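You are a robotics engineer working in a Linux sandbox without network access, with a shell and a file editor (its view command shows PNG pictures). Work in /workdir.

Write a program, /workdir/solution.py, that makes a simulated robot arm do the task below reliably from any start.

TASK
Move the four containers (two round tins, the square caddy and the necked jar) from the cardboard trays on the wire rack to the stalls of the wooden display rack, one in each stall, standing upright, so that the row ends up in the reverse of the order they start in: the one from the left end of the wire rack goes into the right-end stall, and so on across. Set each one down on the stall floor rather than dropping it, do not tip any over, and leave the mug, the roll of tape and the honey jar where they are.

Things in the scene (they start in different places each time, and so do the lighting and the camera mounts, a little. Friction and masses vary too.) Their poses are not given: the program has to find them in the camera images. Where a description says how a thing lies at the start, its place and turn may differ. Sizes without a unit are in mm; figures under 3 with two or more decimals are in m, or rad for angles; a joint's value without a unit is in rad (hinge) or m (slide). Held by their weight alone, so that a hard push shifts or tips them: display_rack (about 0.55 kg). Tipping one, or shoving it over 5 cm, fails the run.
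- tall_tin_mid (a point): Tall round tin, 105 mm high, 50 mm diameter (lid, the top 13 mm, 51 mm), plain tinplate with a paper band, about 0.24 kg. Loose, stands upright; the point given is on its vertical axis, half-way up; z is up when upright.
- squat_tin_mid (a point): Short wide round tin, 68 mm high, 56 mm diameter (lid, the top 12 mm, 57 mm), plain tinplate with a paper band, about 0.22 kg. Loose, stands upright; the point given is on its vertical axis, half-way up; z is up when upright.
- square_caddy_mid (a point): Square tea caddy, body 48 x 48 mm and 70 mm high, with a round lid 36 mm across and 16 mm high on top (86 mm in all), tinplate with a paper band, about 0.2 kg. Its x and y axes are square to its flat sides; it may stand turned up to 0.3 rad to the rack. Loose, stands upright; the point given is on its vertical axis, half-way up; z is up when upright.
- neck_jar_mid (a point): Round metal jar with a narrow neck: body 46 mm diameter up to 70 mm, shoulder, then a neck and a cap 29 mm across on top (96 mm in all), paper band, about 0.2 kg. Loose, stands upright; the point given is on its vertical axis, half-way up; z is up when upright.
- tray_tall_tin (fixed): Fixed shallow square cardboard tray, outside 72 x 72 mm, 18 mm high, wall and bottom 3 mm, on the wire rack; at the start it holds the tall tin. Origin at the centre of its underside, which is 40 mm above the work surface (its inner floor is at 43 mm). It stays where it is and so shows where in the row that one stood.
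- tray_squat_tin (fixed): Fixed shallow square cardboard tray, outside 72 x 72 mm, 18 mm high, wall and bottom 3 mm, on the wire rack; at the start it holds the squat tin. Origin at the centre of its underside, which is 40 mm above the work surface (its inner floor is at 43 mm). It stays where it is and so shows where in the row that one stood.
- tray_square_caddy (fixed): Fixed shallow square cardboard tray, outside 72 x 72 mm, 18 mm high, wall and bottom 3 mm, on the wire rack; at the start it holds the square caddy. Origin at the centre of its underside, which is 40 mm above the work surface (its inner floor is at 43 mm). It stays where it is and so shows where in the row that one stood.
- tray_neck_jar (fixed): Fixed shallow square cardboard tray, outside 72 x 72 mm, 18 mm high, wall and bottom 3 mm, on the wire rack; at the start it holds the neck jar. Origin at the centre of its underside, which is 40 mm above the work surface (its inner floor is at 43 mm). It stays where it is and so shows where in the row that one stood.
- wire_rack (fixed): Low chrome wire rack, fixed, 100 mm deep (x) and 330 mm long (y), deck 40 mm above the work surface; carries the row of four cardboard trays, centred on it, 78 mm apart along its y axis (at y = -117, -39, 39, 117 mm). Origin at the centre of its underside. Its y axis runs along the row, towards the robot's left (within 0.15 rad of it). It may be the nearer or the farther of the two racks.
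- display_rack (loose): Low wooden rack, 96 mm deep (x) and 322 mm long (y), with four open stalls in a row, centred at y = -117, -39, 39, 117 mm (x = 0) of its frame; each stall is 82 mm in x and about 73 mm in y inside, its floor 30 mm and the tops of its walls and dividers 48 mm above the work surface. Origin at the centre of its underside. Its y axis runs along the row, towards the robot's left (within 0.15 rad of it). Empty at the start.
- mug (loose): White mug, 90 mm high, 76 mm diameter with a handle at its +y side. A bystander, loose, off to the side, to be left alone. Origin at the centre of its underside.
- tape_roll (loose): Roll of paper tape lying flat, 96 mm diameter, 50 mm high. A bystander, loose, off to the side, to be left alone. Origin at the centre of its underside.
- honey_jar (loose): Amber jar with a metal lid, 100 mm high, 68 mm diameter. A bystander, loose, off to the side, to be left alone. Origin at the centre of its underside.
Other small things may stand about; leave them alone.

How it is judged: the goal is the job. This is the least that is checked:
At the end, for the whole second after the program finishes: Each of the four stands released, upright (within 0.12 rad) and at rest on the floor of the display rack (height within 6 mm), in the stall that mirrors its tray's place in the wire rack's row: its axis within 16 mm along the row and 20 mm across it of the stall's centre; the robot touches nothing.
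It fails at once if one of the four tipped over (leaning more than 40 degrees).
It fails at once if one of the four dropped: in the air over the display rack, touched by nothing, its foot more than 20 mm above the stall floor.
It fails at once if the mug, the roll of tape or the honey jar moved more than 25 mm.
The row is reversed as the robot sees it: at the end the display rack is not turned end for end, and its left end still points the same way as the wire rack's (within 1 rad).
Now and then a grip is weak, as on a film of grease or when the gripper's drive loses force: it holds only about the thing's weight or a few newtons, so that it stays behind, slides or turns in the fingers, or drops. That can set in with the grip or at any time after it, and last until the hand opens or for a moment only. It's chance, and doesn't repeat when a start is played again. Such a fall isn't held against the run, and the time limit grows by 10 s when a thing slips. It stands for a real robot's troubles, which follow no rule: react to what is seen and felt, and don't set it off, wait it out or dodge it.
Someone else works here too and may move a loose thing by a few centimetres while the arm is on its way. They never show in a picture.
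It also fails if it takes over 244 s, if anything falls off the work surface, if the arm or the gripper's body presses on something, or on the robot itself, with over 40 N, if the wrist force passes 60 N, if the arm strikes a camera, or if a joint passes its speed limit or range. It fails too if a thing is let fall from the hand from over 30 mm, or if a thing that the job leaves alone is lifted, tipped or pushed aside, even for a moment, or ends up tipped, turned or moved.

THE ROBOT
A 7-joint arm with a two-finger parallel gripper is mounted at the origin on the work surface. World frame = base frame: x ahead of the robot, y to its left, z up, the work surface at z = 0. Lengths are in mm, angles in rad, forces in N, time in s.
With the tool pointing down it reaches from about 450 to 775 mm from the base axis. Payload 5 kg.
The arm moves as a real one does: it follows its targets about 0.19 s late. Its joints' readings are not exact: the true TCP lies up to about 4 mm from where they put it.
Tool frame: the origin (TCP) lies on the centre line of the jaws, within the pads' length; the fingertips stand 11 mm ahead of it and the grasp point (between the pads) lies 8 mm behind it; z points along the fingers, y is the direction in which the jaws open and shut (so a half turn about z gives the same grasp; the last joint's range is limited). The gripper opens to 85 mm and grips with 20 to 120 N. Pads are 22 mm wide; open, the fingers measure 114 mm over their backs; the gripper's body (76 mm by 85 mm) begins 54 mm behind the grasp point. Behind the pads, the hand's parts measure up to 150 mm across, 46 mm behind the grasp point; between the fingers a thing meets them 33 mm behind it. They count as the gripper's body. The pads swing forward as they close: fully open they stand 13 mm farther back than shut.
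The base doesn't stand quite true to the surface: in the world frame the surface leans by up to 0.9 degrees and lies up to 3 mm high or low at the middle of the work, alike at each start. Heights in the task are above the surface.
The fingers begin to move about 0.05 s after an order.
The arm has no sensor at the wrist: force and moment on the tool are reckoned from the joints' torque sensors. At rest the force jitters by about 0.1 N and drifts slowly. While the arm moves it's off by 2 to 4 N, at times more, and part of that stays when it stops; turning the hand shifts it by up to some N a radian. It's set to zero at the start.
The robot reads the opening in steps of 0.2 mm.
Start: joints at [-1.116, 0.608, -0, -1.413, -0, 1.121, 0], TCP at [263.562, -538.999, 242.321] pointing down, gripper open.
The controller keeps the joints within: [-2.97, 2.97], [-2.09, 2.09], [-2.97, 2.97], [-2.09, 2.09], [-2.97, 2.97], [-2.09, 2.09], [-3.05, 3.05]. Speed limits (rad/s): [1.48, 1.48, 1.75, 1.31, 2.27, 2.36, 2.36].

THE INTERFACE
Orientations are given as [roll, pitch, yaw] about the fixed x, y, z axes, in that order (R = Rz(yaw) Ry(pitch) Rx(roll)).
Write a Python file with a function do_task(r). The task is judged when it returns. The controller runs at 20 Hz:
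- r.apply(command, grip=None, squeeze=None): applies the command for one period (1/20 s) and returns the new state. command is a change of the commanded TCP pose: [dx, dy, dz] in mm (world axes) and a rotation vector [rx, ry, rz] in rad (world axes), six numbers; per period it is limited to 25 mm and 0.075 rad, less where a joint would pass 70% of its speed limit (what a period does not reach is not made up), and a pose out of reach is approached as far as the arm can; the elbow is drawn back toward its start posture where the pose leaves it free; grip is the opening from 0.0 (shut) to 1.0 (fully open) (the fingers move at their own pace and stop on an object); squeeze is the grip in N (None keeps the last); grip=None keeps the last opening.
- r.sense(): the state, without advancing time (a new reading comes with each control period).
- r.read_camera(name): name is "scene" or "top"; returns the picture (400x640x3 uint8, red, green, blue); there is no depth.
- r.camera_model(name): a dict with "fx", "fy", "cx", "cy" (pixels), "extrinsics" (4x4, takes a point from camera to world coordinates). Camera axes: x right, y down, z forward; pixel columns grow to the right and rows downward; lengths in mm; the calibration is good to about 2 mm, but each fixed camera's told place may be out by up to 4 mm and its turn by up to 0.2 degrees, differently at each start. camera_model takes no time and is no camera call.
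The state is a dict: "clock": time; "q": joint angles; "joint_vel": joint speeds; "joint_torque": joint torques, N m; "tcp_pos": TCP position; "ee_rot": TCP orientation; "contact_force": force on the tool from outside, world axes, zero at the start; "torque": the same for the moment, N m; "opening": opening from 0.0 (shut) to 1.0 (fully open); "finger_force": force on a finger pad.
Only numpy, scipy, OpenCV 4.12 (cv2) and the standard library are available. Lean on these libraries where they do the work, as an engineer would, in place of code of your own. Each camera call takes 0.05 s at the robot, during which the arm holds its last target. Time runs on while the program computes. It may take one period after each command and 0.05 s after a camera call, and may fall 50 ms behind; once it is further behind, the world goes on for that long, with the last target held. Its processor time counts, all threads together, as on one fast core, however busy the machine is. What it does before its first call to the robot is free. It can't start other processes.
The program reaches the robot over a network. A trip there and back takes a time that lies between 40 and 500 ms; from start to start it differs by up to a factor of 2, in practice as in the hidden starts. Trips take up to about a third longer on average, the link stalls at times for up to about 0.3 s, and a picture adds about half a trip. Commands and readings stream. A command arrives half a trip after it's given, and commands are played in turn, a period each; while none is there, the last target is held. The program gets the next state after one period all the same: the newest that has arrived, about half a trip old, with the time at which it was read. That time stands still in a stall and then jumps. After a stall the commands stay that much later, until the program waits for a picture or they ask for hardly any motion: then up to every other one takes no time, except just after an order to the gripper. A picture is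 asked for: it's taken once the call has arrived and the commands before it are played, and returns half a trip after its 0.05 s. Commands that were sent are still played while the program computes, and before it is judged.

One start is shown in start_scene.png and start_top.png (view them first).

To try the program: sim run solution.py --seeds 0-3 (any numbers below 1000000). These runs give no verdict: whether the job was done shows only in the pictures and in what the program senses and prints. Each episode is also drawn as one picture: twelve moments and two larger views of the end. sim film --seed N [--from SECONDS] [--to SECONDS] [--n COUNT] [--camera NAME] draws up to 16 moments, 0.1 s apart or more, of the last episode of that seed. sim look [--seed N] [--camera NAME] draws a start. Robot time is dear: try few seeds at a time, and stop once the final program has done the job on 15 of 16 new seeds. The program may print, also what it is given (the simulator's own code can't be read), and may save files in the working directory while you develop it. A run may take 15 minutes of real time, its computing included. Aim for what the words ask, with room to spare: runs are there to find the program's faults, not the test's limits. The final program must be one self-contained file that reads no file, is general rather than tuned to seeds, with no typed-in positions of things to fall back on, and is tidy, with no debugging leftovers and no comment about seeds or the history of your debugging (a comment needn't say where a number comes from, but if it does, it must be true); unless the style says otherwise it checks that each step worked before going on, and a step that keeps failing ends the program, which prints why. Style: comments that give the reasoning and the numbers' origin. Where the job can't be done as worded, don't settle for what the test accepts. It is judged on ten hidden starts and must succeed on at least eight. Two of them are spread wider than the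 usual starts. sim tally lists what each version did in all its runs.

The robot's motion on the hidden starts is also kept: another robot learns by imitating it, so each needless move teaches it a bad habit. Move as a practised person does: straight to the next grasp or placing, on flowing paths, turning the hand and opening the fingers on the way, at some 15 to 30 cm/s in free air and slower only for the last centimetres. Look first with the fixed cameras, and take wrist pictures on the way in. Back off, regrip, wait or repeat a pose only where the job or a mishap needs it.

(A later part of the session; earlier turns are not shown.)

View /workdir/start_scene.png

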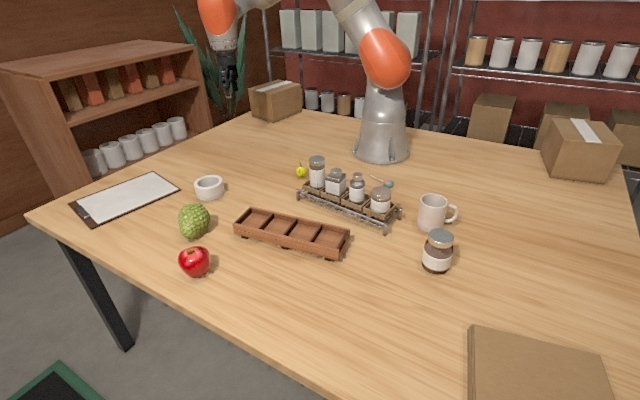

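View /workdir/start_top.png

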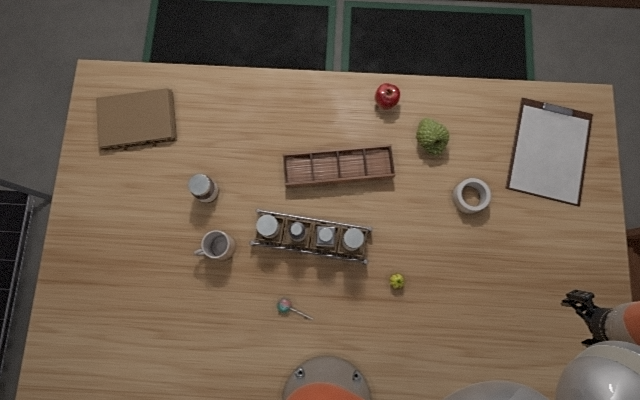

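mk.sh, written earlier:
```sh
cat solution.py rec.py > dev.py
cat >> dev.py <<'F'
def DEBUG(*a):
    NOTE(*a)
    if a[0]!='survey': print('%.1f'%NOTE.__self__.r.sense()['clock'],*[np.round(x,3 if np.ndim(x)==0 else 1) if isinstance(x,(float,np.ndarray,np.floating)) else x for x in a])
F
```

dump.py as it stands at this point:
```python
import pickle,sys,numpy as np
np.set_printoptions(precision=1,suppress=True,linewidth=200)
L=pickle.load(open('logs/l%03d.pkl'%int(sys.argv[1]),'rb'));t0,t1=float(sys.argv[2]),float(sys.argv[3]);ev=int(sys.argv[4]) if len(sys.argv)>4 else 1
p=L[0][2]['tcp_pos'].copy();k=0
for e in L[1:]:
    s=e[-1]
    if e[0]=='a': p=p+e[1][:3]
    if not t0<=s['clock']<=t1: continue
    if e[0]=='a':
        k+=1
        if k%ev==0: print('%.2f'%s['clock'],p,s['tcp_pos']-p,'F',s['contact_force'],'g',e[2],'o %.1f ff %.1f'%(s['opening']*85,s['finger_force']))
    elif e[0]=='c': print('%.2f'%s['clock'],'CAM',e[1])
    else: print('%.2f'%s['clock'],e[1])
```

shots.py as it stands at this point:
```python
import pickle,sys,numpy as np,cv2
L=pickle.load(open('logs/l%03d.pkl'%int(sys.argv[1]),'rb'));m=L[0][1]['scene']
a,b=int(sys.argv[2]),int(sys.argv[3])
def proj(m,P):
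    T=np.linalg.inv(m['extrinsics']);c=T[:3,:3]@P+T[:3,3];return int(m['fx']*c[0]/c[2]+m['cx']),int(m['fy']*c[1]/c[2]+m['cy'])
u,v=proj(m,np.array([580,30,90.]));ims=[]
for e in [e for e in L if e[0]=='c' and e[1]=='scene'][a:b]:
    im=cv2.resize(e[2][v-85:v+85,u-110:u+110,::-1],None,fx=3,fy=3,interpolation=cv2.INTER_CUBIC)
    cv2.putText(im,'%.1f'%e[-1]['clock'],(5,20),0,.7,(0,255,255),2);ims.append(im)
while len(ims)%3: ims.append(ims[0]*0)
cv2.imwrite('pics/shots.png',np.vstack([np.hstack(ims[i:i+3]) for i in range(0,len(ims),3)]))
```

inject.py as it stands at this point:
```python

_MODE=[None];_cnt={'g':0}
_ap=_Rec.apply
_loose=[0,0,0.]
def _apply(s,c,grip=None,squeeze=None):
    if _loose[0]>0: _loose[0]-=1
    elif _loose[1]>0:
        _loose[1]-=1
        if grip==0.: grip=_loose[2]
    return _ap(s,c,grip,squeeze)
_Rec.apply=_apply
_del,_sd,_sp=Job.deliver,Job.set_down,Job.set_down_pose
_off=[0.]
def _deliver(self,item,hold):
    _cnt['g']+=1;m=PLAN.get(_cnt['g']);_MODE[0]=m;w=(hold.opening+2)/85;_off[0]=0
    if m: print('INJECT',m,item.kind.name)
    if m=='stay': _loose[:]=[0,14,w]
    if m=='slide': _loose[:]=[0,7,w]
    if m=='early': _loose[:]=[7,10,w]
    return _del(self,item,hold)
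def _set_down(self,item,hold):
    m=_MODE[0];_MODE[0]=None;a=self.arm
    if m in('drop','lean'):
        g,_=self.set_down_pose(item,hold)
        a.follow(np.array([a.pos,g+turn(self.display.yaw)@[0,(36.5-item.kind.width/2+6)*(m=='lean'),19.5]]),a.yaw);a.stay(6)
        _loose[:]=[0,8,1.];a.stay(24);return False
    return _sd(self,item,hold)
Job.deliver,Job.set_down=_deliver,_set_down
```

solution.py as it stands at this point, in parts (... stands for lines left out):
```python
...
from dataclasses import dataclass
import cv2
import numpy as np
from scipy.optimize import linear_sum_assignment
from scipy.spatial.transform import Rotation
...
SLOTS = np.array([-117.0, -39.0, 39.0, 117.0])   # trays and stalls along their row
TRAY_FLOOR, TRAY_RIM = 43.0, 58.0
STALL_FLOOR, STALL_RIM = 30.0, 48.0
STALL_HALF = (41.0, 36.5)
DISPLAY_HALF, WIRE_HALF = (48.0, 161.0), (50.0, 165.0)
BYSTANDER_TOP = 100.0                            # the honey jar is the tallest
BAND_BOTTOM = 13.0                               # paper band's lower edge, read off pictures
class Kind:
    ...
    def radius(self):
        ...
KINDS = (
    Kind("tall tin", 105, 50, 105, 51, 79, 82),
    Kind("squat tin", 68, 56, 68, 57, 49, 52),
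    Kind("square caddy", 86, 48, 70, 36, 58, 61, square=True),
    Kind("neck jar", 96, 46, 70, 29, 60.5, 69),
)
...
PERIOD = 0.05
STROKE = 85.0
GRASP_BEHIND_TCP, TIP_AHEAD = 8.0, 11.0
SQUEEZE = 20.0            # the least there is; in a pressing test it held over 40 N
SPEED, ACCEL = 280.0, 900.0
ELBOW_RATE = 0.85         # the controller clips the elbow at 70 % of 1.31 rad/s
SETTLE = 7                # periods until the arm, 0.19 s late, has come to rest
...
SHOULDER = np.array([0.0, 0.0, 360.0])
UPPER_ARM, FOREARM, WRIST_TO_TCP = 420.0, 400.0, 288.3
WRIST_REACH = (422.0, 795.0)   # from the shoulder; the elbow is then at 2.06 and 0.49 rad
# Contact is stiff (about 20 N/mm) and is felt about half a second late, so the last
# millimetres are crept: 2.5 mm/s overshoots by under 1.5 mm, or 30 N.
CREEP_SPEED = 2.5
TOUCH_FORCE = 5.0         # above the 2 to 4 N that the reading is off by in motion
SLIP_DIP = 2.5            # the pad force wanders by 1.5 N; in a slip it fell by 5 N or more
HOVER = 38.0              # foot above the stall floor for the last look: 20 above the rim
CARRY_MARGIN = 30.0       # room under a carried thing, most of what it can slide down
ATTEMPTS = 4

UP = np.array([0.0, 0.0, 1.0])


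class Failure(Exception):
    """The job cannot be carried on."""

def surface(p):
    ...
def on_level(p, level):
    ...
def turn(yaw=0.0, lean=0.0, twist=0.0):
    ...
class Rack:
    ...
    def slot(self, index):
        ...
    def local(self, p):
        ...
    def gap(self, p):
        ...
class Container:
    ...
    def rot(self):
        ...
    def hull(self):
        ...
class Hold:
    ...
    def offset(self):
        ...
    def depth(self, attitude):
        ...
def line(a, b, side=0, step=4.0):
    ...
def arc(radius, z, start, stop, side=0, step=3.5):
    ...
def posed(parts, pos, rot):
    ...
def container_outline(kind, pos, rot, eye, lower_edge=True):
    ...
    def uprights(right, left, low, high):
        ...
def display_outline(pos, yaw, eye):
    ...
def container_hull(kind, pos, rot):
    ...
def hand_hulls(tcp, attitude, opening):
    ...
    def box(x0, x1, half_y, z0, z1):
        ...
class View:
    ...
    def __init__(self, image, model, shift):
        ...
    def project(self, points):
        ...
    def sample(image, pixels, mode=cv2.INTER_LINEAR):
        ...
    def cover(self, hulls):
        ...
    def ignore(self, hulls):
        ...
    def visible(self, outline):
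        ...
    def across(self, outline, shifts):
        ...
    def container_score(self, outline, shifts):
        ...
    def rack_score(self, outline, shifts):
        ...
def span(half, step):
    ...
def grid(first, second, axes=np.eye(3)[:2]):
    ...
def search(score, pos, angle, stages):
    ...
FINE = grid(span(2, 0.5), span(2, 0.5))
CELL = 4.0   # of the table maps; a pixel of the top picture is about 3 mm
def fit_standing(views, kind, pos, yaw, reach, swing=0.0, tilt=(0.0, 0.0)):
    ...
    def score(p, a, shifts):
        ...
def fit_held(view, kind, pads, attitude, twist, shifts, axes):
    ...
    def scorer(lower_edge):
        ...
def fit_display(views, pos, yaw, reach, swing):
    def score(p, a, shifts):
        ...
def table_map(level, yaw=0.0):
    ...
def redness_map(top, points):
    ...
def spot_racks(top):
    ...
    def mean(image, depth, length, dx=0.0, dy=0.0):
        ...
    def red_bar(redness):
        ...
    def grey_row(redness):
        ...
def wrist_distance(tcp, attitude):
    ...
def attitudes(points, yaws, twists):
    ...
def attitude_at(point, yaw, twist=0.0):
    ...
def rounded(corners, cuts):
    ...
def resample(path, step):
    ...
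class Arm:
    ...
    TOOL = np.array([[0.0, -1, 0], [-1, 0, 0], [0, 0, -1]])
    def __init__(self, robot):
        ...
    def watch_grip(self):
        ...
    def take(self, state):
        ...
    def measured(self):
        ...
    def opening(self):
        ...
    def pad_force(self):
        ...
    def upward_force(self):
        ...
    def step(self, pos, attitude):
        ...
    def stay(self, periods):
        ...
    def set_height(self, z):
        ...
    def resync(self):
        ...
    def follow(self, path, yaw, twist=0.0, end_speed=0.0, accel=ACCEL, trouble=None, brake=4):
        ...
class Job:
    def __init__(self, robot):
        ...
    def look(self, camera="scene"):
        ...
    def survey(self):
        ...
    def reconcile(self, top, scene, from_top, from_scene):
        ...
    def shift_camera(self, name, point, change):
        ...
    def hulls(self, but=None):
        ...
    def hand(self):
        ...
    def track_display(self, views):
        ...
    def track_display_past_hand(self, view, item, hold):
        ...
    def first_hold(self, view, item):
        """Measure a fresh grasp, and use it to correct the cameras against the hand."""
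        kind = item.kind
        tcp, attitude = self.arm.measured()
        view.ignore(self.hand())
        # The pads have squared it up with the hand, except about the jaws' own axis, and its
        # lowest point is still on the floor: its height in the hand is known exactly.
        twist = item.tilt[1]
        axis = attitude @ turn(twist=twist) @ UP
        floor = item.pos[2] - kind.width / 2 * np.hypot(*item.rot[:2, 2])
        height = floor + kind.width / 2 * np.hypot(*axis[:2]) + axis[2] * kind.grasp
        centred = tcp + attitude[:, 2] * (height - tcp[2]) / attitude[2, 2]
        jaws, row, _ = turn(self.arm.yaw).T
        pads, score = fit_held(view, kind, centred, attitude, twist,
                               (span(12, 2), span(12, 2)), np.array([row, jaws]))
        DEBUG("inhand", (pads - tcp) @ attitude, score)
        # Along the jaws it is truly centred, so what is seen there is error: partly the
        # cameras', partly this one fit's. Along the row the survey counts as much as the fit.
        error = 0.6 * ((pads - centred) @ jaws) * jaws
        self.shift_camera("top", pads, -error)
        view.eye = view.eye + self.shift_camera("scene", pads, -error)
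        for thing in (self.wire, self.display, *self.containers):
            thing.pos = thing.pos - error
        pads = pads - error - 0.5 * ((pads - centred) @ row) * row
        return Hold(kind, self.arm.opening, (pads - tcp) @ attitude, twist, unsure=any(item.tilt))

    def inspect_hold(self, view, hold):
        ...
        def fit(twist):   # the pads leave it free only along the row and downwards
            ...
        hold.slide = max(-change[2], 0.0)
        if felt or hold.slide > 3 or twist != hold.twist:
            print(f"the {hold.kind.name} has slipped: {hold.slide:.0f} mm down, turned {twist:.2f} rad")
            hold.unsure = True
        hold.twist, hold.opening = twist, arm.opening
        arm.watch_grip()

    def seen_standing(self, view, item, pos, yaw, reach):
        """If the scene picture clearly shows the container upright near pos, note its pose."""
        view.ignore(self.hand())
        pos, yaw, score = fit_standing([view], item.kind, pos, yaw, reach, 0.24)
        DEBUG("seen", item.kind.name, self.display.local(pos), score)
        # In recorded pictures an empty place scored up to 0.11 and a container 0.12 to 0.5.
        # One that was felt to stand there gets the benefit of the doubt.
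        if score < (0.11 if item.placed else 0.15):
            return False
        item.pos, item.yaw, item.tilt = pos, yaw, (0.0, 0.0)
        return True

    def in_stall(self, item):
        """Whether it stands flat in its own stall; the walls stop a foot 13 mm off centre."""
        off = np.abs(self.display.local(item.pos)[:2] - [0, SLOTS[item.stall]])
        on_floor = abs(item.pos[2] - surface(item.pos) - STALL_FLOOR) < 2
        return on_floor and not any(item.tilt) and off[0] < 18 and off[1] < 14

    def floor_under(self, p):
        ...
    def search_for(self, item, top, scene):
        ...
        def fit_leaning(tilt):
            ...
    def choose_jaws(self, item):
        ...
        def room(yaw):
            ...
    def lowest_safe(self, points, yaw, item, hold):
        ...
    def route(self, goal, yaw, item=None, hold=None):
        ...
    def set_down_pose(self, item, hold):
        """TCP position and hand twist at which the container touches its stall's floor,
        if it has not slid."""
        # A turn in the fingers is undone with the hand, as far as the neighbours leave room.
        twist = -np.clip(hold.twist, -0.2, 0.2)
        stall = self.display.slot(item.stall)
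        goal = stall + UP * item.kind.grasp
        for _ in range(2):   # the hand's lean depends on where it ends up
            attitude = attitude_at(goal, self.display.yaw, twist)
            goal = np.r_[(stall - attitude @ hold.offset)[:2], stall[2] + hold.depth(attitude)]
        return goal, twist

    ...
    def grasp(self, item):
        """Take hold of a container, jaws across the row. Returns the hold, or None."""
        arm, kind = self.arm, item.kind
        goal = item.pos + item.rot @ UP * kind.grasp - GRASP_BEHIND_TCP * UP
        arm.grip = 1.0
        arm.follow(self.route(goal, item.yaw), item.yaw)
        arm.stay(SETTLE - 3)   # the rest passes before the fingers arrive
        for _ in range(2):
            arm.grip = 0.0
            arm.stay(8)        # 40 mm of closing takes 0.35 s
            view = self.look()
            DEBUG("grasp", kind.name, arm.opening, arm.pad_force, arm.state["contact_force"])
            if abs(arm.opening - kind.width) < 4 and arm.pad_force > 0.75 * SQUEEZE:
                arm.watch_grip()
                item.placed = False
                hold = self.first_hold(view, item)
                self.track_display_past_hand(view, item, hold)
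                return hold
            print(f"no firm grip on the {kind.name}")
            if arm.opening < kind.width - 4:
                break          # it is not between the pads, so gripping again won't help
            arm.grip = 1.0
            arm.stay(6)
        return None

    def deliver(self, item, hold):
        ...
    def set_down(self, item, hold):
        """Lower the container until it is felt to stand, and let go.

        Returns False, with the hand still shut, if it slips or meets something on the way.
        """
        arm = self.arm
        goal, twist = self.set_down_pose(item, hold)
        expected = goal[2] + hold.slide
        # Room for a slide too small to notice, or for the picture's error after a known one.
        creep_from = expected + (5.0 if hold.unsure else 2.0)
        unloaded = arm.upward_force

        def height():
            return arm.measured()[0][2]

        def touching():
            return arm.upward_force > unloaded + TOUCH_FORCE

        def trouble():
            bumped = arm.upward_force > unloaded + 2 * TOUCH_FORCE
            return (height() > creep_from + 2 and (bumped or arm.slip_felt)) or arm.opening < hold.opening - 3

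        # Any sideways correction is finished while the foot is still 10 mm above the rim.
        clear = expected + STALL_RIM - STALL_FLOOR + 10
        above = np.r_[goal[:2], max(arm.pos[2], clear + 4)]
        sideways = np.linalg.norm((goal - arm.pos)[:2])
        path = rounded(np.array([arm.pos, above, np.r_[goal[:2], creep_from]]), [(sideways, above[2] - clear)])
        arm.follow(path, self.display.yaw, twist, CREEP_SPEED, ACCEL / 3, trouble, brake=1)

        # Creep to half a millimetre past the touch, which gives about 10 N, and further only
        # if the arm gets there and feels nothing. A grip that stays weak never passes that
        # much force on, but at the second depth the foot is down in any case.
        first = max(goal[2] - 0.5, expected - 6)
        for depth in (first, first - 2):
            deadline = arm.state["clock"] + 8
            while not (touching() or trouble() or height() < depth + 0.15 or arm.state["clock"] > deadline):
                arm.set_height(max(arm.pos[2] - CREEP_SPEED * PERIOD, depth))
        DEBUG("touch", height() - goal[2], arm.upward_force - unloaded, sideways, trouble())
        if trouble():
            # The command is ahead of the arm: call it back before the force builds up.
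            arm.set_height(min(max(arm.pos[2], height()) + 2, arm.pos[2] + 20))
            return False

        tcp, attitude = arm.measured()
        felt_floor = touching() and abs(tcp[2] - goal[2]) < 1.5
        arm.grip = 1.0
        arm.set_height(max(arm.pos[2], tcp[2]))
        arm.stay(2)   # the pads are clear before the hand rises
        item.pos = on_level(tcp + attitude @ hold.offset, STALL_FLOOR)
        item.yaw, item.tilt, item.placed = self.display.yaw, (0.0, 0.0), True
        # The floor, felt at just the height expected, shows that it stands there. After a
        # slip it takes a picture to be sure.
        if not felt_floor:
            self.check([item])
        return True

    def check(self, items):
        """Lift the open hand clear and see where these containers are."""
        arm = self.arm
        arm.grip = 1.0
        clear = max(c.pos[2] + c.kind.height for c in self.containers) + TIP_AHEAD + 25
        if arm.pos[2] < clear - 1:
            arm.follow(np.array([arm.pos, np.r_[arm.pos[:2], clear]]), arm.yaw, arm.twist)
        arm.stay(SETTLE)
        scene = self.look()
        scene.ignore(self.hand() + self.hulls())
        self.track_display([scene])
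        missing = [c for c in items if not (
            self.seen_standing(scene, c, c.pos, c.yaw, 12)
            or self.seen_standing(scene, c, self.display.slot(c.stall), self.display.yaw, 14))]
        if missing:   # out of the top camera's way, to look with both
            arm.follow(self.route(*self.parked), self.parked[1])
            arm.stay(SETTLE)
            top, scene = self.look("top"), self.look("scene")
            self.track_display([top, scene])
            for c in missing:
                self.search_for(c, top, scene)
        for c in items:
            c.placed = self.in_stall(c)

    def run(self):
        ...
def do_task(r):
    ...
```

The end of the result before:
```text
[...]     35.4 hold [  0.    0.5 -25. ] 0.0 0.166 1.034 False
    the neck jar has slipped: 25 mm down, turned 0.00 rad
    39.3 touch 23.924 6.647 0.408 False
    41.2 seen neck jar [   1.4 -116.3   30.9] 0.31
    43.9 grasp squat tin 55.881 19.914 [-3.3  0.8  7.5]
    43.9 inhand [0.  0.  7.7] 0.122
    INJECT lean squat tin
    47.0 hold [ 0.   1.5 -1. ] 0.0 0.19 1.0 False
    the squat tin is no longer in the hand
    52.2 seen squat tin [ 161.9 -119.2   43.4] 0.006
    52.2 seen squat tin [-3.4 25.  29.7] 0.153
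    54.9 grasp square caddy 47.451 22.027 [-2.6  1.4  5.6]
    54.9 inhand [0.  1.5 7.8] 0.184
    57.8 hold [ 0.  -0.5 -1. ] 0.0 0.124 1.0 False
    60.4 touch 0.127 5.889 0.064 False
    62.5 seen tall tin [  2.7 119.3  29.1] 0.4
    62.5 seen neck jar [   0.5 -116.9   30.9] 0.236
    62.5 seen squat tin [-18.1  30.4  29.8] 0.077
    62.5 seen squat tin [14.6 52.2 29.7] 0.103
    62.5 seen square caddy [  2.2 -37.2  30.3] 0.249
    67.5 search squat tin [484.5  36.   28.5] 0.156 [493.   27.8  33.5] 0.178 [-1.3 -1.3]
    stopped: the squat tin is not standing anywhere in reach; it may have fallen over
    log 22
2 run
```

```bash
cd /workdir; python3 - <<'E'
import pickle,numpy as np,cv2
def proj(m,P):
    T=np.linalg.inv(m['extrinsics']);c=T[:3,:3]@P+T[:3,3];return int(m['fx']*c[0]/c[2]+m['cx']),int(m['fy']*c[1]/c[2]+m['cy'])
ims=[]
for n,ts,c in ((21,(9.5,14,61),(620,20,70)),(22,(33.7,35.3,52,67),(560,100,70))):
    L=pickle.load(open('logs/l%03d.pkl'%n,'rb'));C=[e for e in L if e[0]=='c']
    for t in ts:
        for e in C:
            if abs(e[-1]['clock']-t)<(1.3 if t in(14,61,67) else .4):
                u,v=proj(L[0][1][e[1]],np.array(c,float));im=cv2.resize(e[2][v-62:v+62,u-80:u+80,::-1],None,fx=4,fy=4,interpolation=cv2.INTER_CUBIC);cv2.putText(im,'%d %.1f'%(n,e[-1]['clock']),(5,20),0,.7,(0,255,255),2);ims.append(im)
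while len(ims)%3: ims.append(ims[0]*0)
cv2.imwrite('pics/shots.png',np.vstack([np.hstack(ims[i:i+3]) for i in range(0,len(ims),3)]))
E
python3 dump.py 22 33.7 35.5 2
```

View /workdir/pics/shots.png

```text
33.78 CAM scene
33.78 ('hold', array([  0. ,   0.5, -25.5]), 0.0, np.float32(0.26094806), np.float32(1.0), True)
33.90 ('track', array([0., 0., 0.]), np.float64(0.0), np.float32(0.5175414), array([0., 0., 0.]), np.float32(0.5175414), np.float64(0.8188405797101449))
34.01 [482.2  35.3 123.9] [-0.1  0.  -4.3] F [-1.   1.4 -3.5] g 0.0 o 28.2 ff 17.5
34.12 [482.2  35.2 136.4] [ -0.1   0.1 -16.8] F [-1.   1.5 -3.5] g 0.0 o 28.2 ff 17.5
34.21 [482.2  35.1 148.9] [ -0.1   0.1 -29.3] F [-1.   1.5 -3.4] g 0.0 o 28.2 ff 17.5
34.29 [482.2  35.1 153.2] [ -0.1   0.1 -33.6] F [-1.1  1.4 -3.4] g 0.0 o 28.2 ff 17.5
34.40 [482.2  35.1 153.2] [ -0.1   0.1 -33.6] F [-1.1  1.3 -3.5] g 0.0 o 28.2 ff 17.5
34.51 [482.2  35.1 153.2] [ -0.1   0.1 -32.9] F [-1.   0.5 -3.6] g 0.0 o 28.2 ff 17.5
34.61 [482.2  35.1 153.2] [ -0.2   0.1 -29.8] F [-1.   0.7 -4.2] g 0.0 o 28.2 ff 17.5
35.41 CAM scene
35.41 ('hold', array([  0. ,   0.5, -25. ]), 0.0, np.float32(0.165578), np.float32(1.0339206), False)
```

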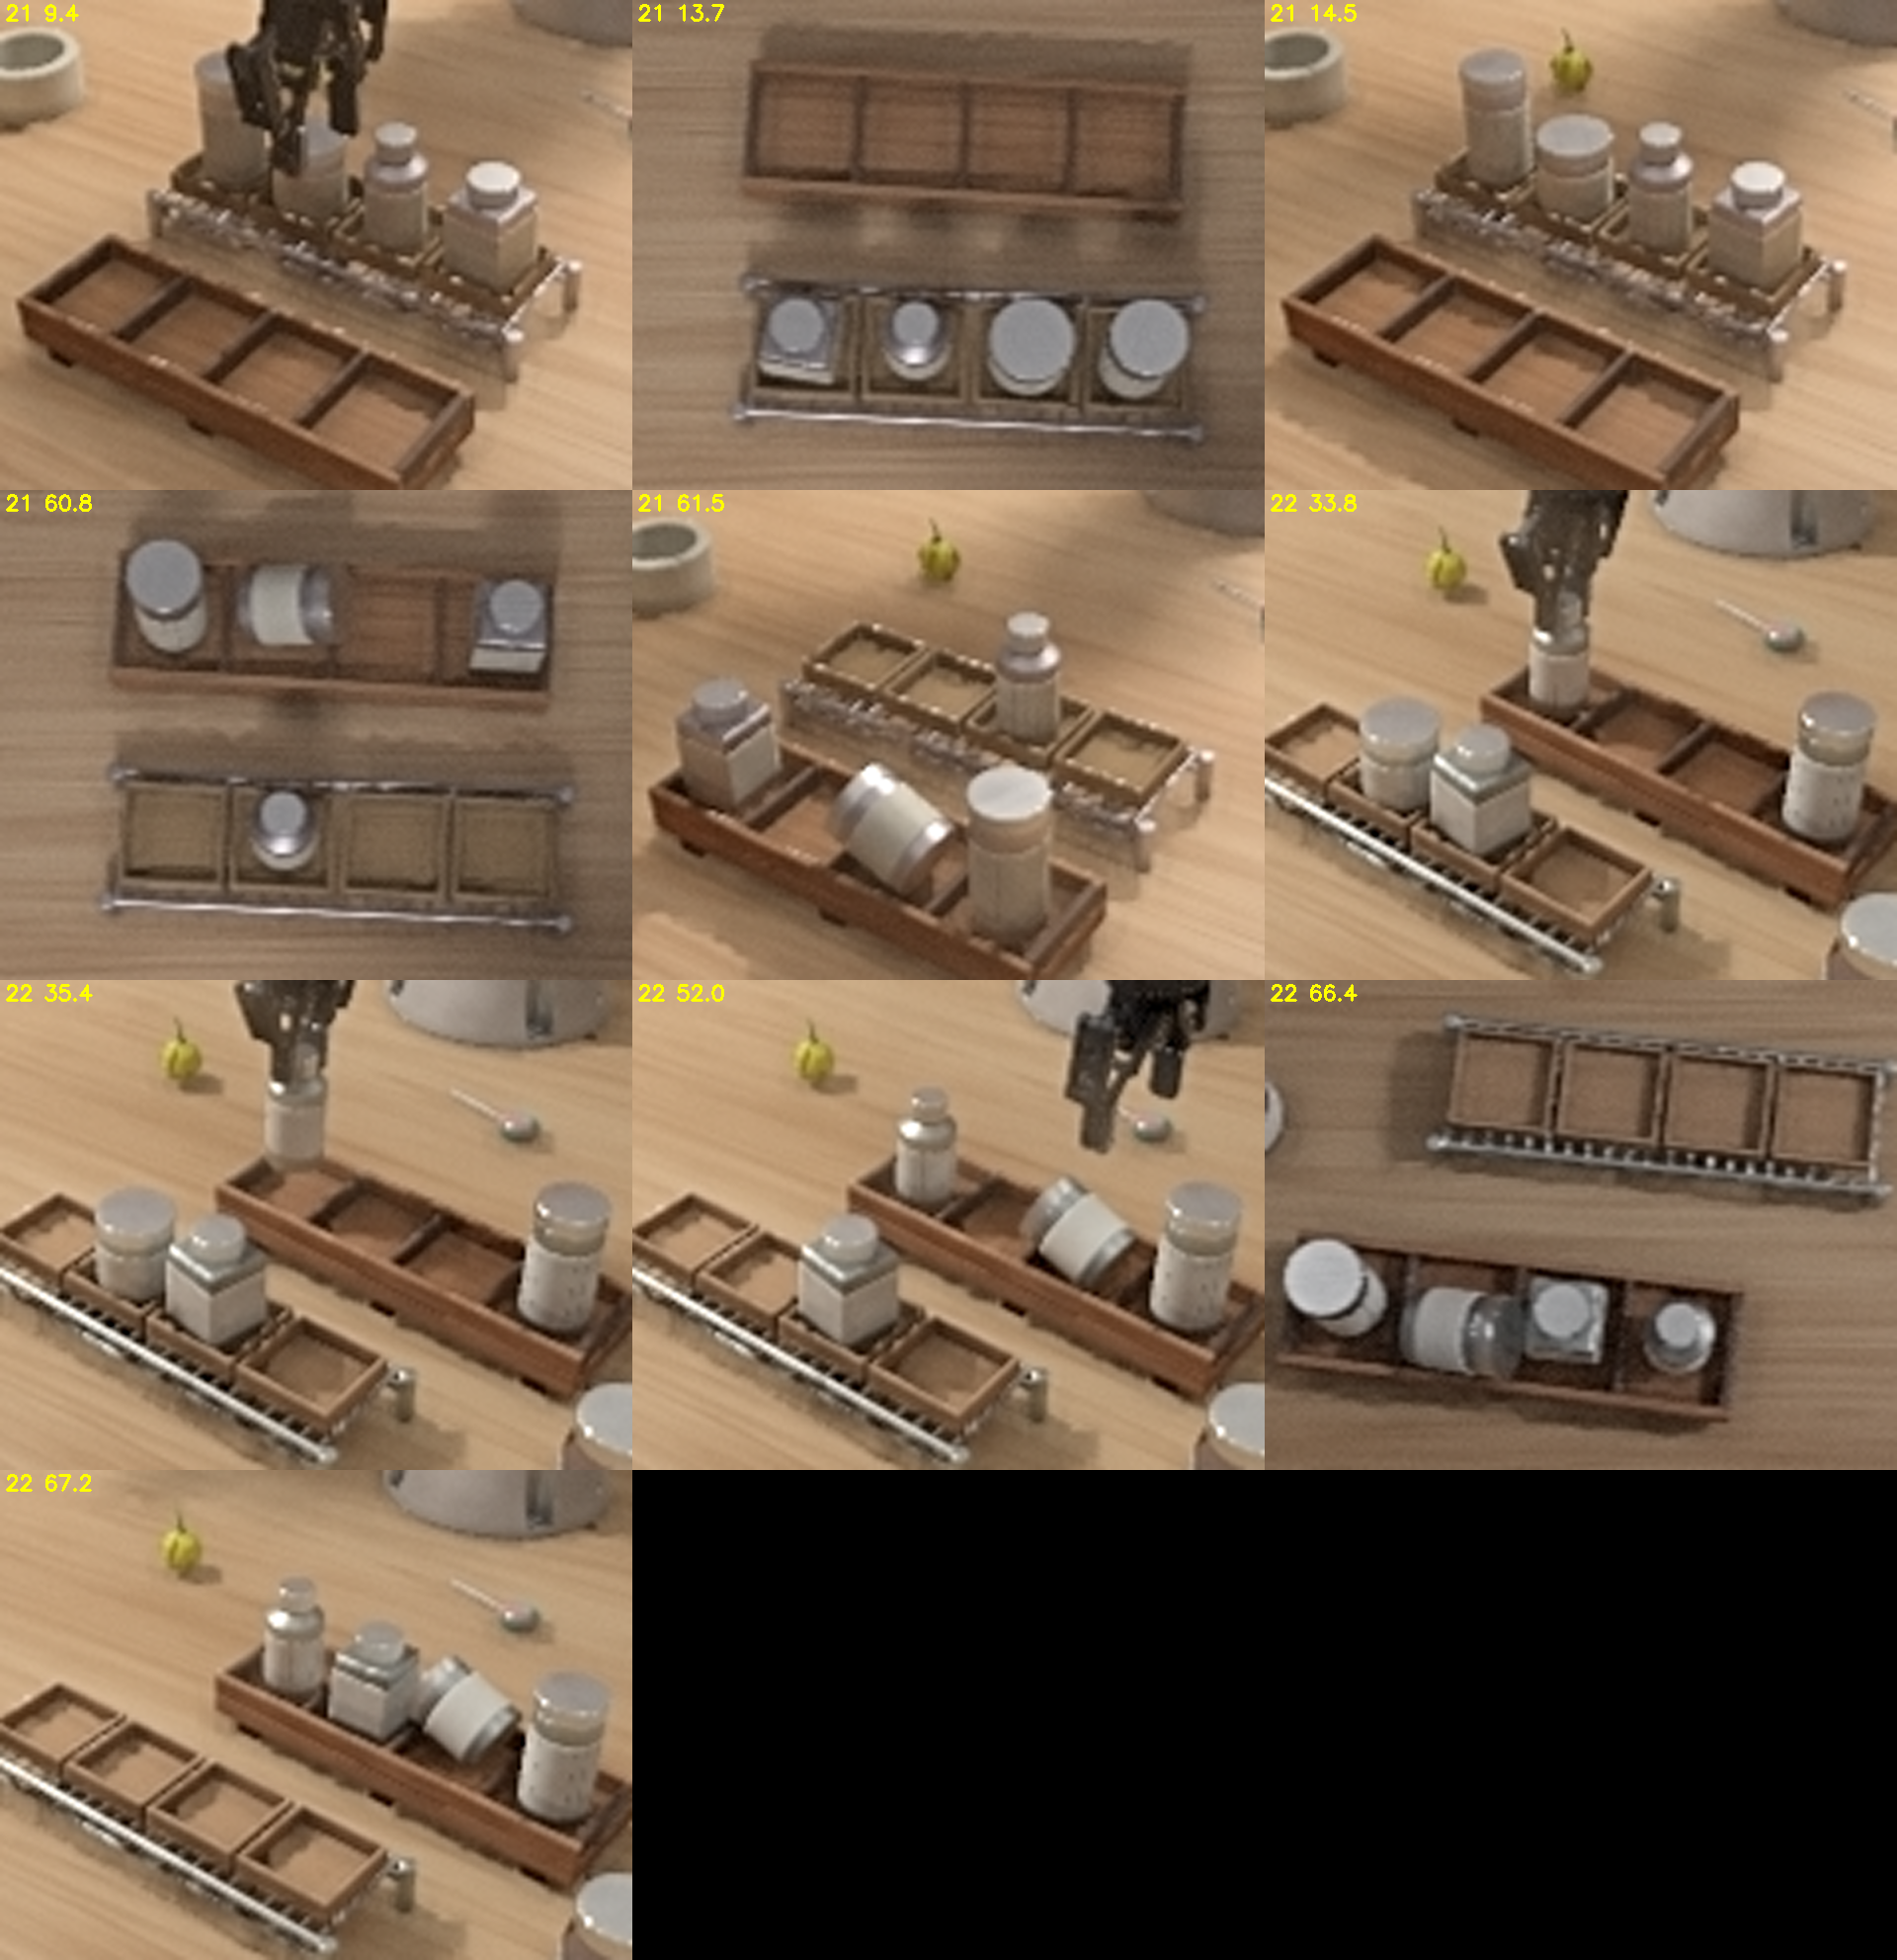

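```bash
cd /workdir; python3 - <<'E'
s=open('solution.py').read()
def rep(a,b):
    global s
    assert s.count(a)==1,(s.count(a),a)
    s=s.replace(a,b)
def between(a,b,new):
    global s
    i=s.index(a);j=s.index(b,i);s=s[:i]+new+s[j:]
between('    def seen_standing','    def in_stall','''    def seen_standing(self, view, item, near, yaw):
        """If the scene picture clearly shows the container upright there, note its pose."""
        view.ignore(self.hand())
        pos, yaw, score = fit_standing([view], item.kind, near, yaw, 16, 0.24)
        DEBUG("seen", item.kind.name, pos - near, score)
        # In recorded pictures an empty place scored up to 0.11 and a container 0.12 to 0.5.
        # One that was felt to stand there gets the benefit of the doubt. A fit at the edge
        # of the search is not a peak, so it doesn't count.
        if score < (0.11 if item.placed else 0.17) or np.abs(pos - near).max() > 13:
            return False
        item.pos, item.yaw, item.tilt = pos, yaw, (0.0, 0.0)
        return True

''')
rep('''self.seen_standing(scene, c, c.pos, c.yaw, 12)''','''self.seen_standing(scene, c, c.pos, c.yaw)''')
rep('''self.display.yaw, 14))]''','''self.display.yaw))]''')
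rep('''        """Whether it stands flat in its own stall; the walls stop a foot 13 mm off centre."""''','''        """Whether it stands flat on the floor of its own stall."""''')
rep('''        return on_floor and not any(item.tilt) and off[0] < 18 and off[1] < 14''','''        room = np.array(STALL_HALF) - item.kind.width / 2 + 2   # 2 mm for the fit's error
        return on_floor and not any(item.tilt) and np.all(off < room)''')
between('    def check(self','        scene = self.look()\n        scene.ignore','''    def check(self, items):
        """Lift the open hand clear and see where these containers are."""
        arm = self.arm
        arm.grip = 1.0
        # The hand hides nothing from straight above the nearest place that one may be at.
        places = [p for c in items for p in (c.pos, self.display.slot(c.stall))]
        nearest = min(places, key=lambda p: np.linalg.norm((p - arm.pos)[:2]))
        if np.linalg.norm((nearest - arm.pos)[:2]) < 15:
            nearest = arm.pos
        clear = max(c.pos[2] + c.kind.height for c in self.containers) + TIP_AHEAD + 25
        goal = np.r_[nearest[:2], max(clear, arm.pos[2])]
        if np.linalg.norm(goal - arm.pos) > 1:
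            arm.follow(self.route(goal, arm.yaw), arm.yaw, arm.twist)
        arm.stay(SETTLE)
''')
rep('''        goal = item.pos + item.rot @ UP * kind.grasp - GRASP_BEHIND_TCP * UP
        arm.grip = 1.0
        arm.follow(self.route(goal, item.yaw), item.yaw)
''','''        # One that leans is met halfway by the hand, and taken higher, as its top edge is.
        twist = np.clip(item.tilt[1], -MAX_TWIST, MAX_TWIST)
        raised = kind.lid / 2 * np.hypot(item.tilt[0], item.tilt[1] - twist)
        goal = item.pos + item.rot @ UP * kind.grasp + turn(item.yaw, 0, twist) @ UP * (raised - GRASP_BEHIND_TCP)
        arm.grip = 1.0
        arm.follow(self.route(goal, item.yaw), item.yaw, twist)
''')
rep("twist = -np.clip(hold.twist, -0.2, 0.2)","twist = -np.clip(hold.twist, -MAX_TWIST, MAX_TWIST)")
rep("        twist = item.tilt[1]\n","        twist = item.tilt[1] - self.arm.twist\n")
rep("ATTEMPTS = 4\n","MAX_TWIST = 0.2           # tilted further along the row, the gripper's body may meet a neighbour\nATTEMPTS = 4\n")
rep("with the hand, as far as the neighbours leave room.","with the hand.")
open('solution.py','w').write(s)
s=open('inject.py').read()
s=s.replace("+6)*(m=='lean'),19.5]]),a.yaw)","+5)*(m=='lean')*np.sign(SLOTS[item.stall]),19.]]),a.yaw)")
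s=s.replace("        _loose[:]=[0,8,1.];a.stay(24)","""        if m=='lean':
            sg=np.sign(SLOTS[item.stall]);a.follow(np.array([a.pos,a.pos+[0,sg*-18,-9.]]),a.yaw,sg*.33);a.stay(10)
        _loose[:]=[0,40,1.];a.stay(10);a.follow(np.array([a.pos,a.pos+[0,0,60.]]),a.yaw,a.twist);a.stay(36)""")
open('inject.py','w').write(s)
E
sh mk.sh; (cat dev.py inject.py; echo "PLAN={1:'early',3:'lean',5:'drop'}") > inj.py; sim run inj.py --seeds 6,7 | grep -v -e track -e drawn
```

```text
seed 6: ran (40.61 s, 2.29 s of it while the program computed)
  peaks (forces smoothed over 0.04 s; joint_speed as a share of its limit): {'wrist_N': 15.3, 'joint_speed': 0.63}
  printed:
    1.7 display [710.7  10.3  -2.3] -0.05 0.541
    5.5 grasp tall tin 50.1 19.838 [-2.1 -1.7  7.3]
    5.5 inhand [ 0.5 -2.   7.8] 0.13
    INJECT early tall tin
    the tall tin is no longer in the hand
    10.1 seen tall tin [-1.5  1.   0. ] 0.209
    13.3 grasp tall tin 50.1 20.012 [ 1.2 -1.5  4.1]
    13.3 inhand [-0.  -2.   7.9] 0.137
    16.6 hold [-0.   0.5  2. ] 0.0 0.165 1.0 False
    18.9 touch 0.071 8.984 0.15 False
    22.1 grasp square caddy 47.692 20.379 [-1.7 -3.1 15.9]
    22.1 inhand [1.5 1.  7.6] 0.11
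    INJECT lean square caddy
    25.4 hold [ 0.  -3.   1.5] 0.0 0.084 1.112 False
    the square caddy is no longer in the hand
    33.5 seen square caddy [13. 13.  0.] 0.113
    33.5 seen square caddy [12.5 11.5  0. ] 0.105
    39.0 search square caddy [ 701.5 -116.5   28.6] 0.105 [706.6 -86.7  38. ] 0.12 [-1.3  3.9]
    stopped: the square caddy is not standing anywhere in reach; it may have fallen over
    log 23
seed 7: ran (76.27 s, 3.39 s of it while the program computed)
  peaks (forces smoothed over 0.04 s; joint_speed as a share of its limit): {'wrist_N': 52.38, 'joint_speed': 0.65}
  printed:
    1.4 display [395.5 173.1  -2.3] 0.094 0.331
    5.8 grasp squat tin 55.881 19.188 [-2.7 -1.9 12. ]
    5.8 inhand [0.5 2.  7.7] 0.236
    INJECT early squat tin
    the squat tin is no longer in the hand
    10.4 seen squat tin [-2.  0.  0.] 0.395
    13.6 grasp squat tin 55.881 19.615 [-2.8 -2.  11.3]
    13.6 inhand [1.5 1.5 7.8] 0.258
    16.9 hold [-0. -0.  2.] 0.0 0.222 1.0 False
    19.1 touch 0.064 8.087 0.184 False
    22.3 grasp square caddy 47.451 22.375 [ 0.5 -2.8  6.1]
    22.3 inhand [-0.5  0.5  7.8] 0.237
    INJECT lean square caddy
    25.6 hold [0.  0.5 1. ] 0.0 0.144 1.0 False
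    the square caddy is no longer in the hand
    33.8 seen square caddy [12.5 12.5  0. ] 0.058
    33.8 seen square caddy [-8.  17.5  0. ] 0.04
    39.2 search square caddy [401.5 128.   28. ] 0.169 [412.5 102.3  34.9] 0.217 [-1.3 -2.6]
    43.8 grasp square caddy 47.21 24.512 [-2.5  2.2  5.8]
    43.8 inhand [ 4.  -4.4  4.8] 0.09
    46.3 hold [-0.  10.   3.5] -0.28 0.097 1.0 False
    the square caddy has slipped: 0 mm down, turned -0.28 rad
    48.2 touch 5.757 12.393 7.813 False
    50.2 seen square caddy [3.5 5.5 0. ] 0.118
    52.9 grasp neck jar 45.042 21.116 [-0.4 -1.6  2.3]
    52.9 inhand [-2.5  0.5  7.9] 0.285
    INJECT drop neck jar
    55.4 hold [-0.   1.5 -0.5] 0.0 0.219 1.0 True
    the neck jar has slipped: 1 mm down, turned 0.00 rad
    the neck jar is no longer in the hand
    62.0 seen neck jar [-2. 18.  0.] 0.078
    62.0 seen neck jar [-0.5  0.5  0. ] 0.392
    64.5 grasp tall tin 50.1 19.874 [ 1.9 -1.5  4.9]
    64.5 inhand [-3.  -1.   7.8] 0.252
    67.0 hold [-0. -0.  1.] 0.0 0.208 1.0 False
    69.2 touch 0.17 6.091 0.579 False
    71.1 seen squat tin [-1.5  1.   0. ] 0.387
    71.1 seen square caddy [-8.5 -2.   0. ] 0.127
    71.1 seen neck jar [ 0.  -0.5  0. ] 0.411
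    71.1 seen tall tin [1.5 1.5 0. ] 0.359
    done: all four stand in their stalls, in reverse order
    END 71.0083
    74.7 TOP squat tin [-0.2  2.5  0. ] 0.513
    74.7 TOP neck jar [2.7 2.2 0. ] 0.377
    74.7 TOP tall tin [4.9 3.5 0. ] 0.475
    74.7 TOP square caddy [-4.8 -8.   0. ] 0.327
    log 24
2 run
```

```bash
cd /workdir; cat > sh2.py <<'E'
import pickle,numpy as np,cv2,sys
def proj(m,P):
    T=np.linalg.inv(m['extrinsics']);c=T[:3,:3]@P+T[:3,3];return int(m['fx']*c[0]/c[2]+m['cx']),int(m['fy']*c[1]/c[2]+m['cy'])
ims=[]
for n,ts,c in eval(sys.argv[1]):
    L=pickle.load(open('logs/l%03d.pkl'%n,'rb'));C=[e for e in L if e[0]=='c']
    for e in C:
        if any(a<=e[-1]['clock']<=b for a,b in ts):
            u,v=proj(L[0][1][e[1]],np.array(c,float));im=cv2.resize(e[2][v-45:v+45,u-55:u+55,::-1],None,fx=4,fy=4,interpolation=cv2.INTER_CUBIC);cv2.putText(im,'%d %.1f'%(n,e[-1]['clock']),(5,20),0,.7,(0,255,255),2);ims.append(im)
while len(ims)%4: ims.append(ims[0]*0)
cv2.imwrite('pics/shots.png',np.vstack([np.hstack(ims[i:i+4]) for i in range(0,len(ims),4)]))
E
python3 sh2.py "((23,((36,40),),(700,-90,70)),(24,((36,51),(70,80)),(410,110,70)))"
```

View /workdir/pics/shots.png

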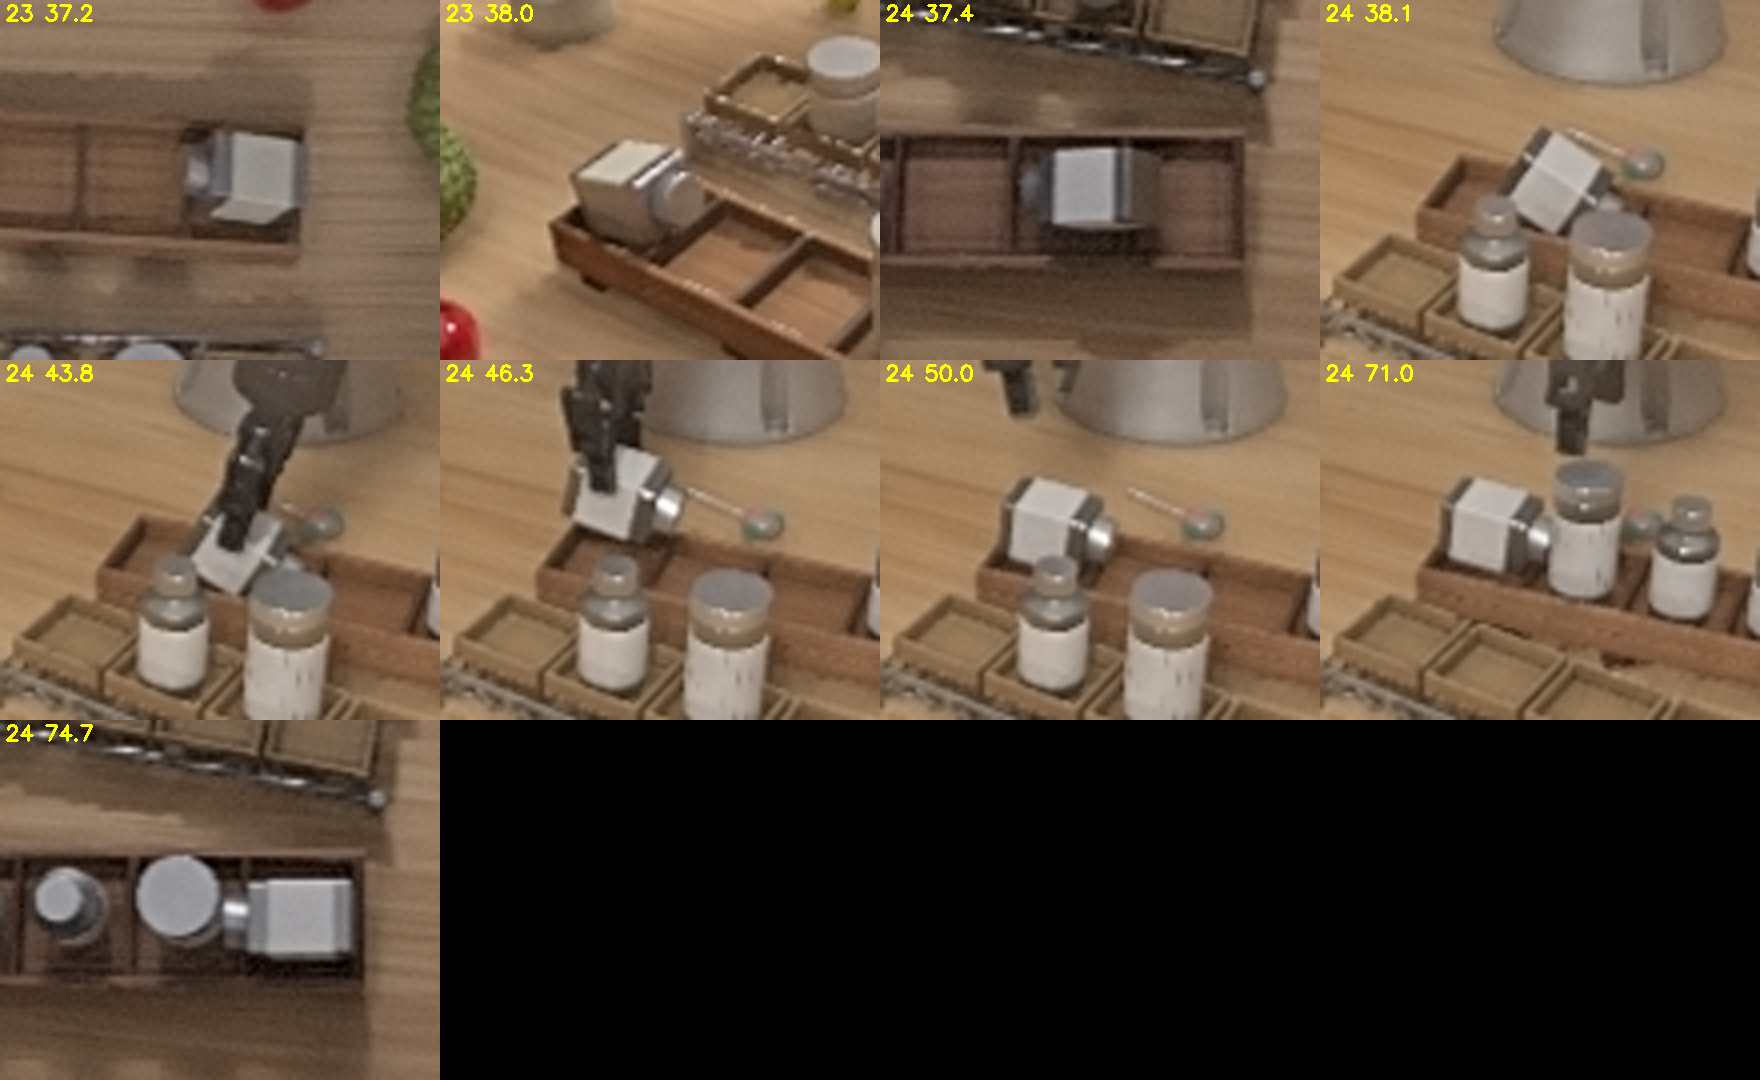

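```bash
cd /workdir; python3 - <<'E'
s=open('solution.py').read()
def rep(a,b):
    global s
    assert s.count(a)==1,(s.count(a),a)
    s=s.replace(a,b)
rep("self.display.yaw, (0.0, 0.0), True\n","self.display.yaw, (0.0, 0.0), felt_floor\n")
rep('''        # In recorded pictures an empty place scored up to 0.11 and a container 0.12 to 0.5.
        # One that was felt to stand there gets the benefit of the doubt. A fit at the edge
        # of the search is not a peak, so it doesn't count.''','''        # In recorded pictures a standing container scored 0.12 to 0.5, an empty place up to
        # 0.11 and a fallen container up to 0.15. Only one that is already known to stand
        # there gets the benefit of the doubt. A fit at the edge of the search is no peak.''')
open('solution.py','w').write(s)
E
cat > srch.py <<'E'
import pickle
import solution as S
from solution import *
np.set_printoptions(precision=2,suppress=True,linewidth=200)
def case(n,name,t,placed):
    S.DEBUG=lambda *a:None
    L=pickle.load(open('logs/l%03d.pkl'%n,'rb'));M=L[0][1];C=[e for e in L if e[0]=='c']
    class R:
        c=list(C)
        def sense(s): return L[0][2]
        def camera_model(s,c): return M[c]
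        def read_camera(s,c): return s.c.pop(0)[2]
    J=Job(R());J.survey()
    V=[View(min([e for e in C if e[1]==c],key=lambda e:abs(e[-1]['clock']-t))[2],M[c],J.camera_shift[c]) for c in('top','scene')]
    J.track_display(V[:1])
    for i in placed: c=J.containers[i];c.pos=J.display.slot(c.stall)
    S.DEBUG=lambda *a:print(n,*a[1:])
    for c in J.containers:
      if name in c.kind.name:
        try: J.search_for(c,*V)
        except Failure as f: print('   fail')
for a in ((15,'caddy',40,range(4)),(21,'squat',61,(0,3)),(22,'squat',67,range(4)),(23,'caddy',38,(0,)),(24,'caddy',38,(0,)),(24,'caddy',75,range(4)),(16,'',40,range(4)),(17,'',40,range(4)),(13,'',40,range(4))): case(*a)
E
python3 srch.py
```

```text
the display rack has been moved
15 square caddy [ 707.5  -104.     28.52] 0.1470122 [ 705.66 -130.36   37.8 ] 0.28095007 [ 0.  -3.9]
21 squat tin [ 694.5  -116.     28.83] 0.10190682 [ 686.92 -114.29   39.36] 0.11389111 [3.9 0. ]
   fail
22 squat tin [482.    37.5   28.48] 0.1877218 [496.03  29.3   33.47] 0.18705536 [-1.3 -1.3]
   fail
23 square caddy [ 704.5  -111.     28.66] 0.10303662 [700.9  -87.13  37.53] 0.118818685 [0.  3.9]
   fail
24 square caddy [403.   128.    28.04] 0.16912103 [413.5  102.33  34.91] 0.21568252 [-1.3 -2.6]
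24 square caddy [402.    62.    28.53] 0.2069819 [413.06  42.56  35.4 ] 0.22086322 [-1.3 -2.6]
16 neck jar [693.    19.5   27.74] 0.3987959 [679.78   9.02  31.95] 0.25771266 [ 1.3 -1.3]
16 square caddy [685.5  -58.5   28.26] 0.34179625 [684.19 -66.76  31.43] 0.2838122 [ 0.  -1.3]
16 squat tin [ 678.   -134.     28.86] 0.35248643 [ 676.18 -141.12   32.52] 0.27935815 [ 0.  -1.3]
16 tall tin [ 671.5  -212.     29.43] 0.30837762 [ 659.56 -209.73   32.7 ] 0.23124784 [1.3 0. ]
the display rack has been moved
17 tall tin [639.5   32.    27.79] 0.42418453 [627.    31.29  31.06] 0.32305008 [1.3 0. ]
17 squat tin [634.   -48.5   28.43] 0.44993496 [634.46 -55.15  32.06] 0.3823837 [ 0.  -1.3]
17 square caddy [ 631.   -127.     29.02] 0.34931383 [ 630.38 -135.3    32.14] 0.31483543 [ 0.  -1.3]
17 neck jar [ 632.5  -201.5    29.51] 0.30328393 [ 633.15 -211.69   32.55] 0.23892114 [ 0.  -1.3]
13 squat tin [385.5  292.    26.86] 0.45314217 [393.65 291.49  30.45] 0.36958224 [-1.3  0. ]
13 neck jar [391.5  214.    27.43] 0.38830155 [402.68 213.78  30.34] 0.35078302 [-1.3  0. ]
13 tall tin [403.5  137.5   27.91] 0.46146387 [418.21 148.71  32.36] 0.3864596 [-1.3  1.3]
13 square caddy [407.   58.   28.5] 0.34950244 [417.27  59.25  31.55] 0.35159332 [-1.3  0. ]
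```

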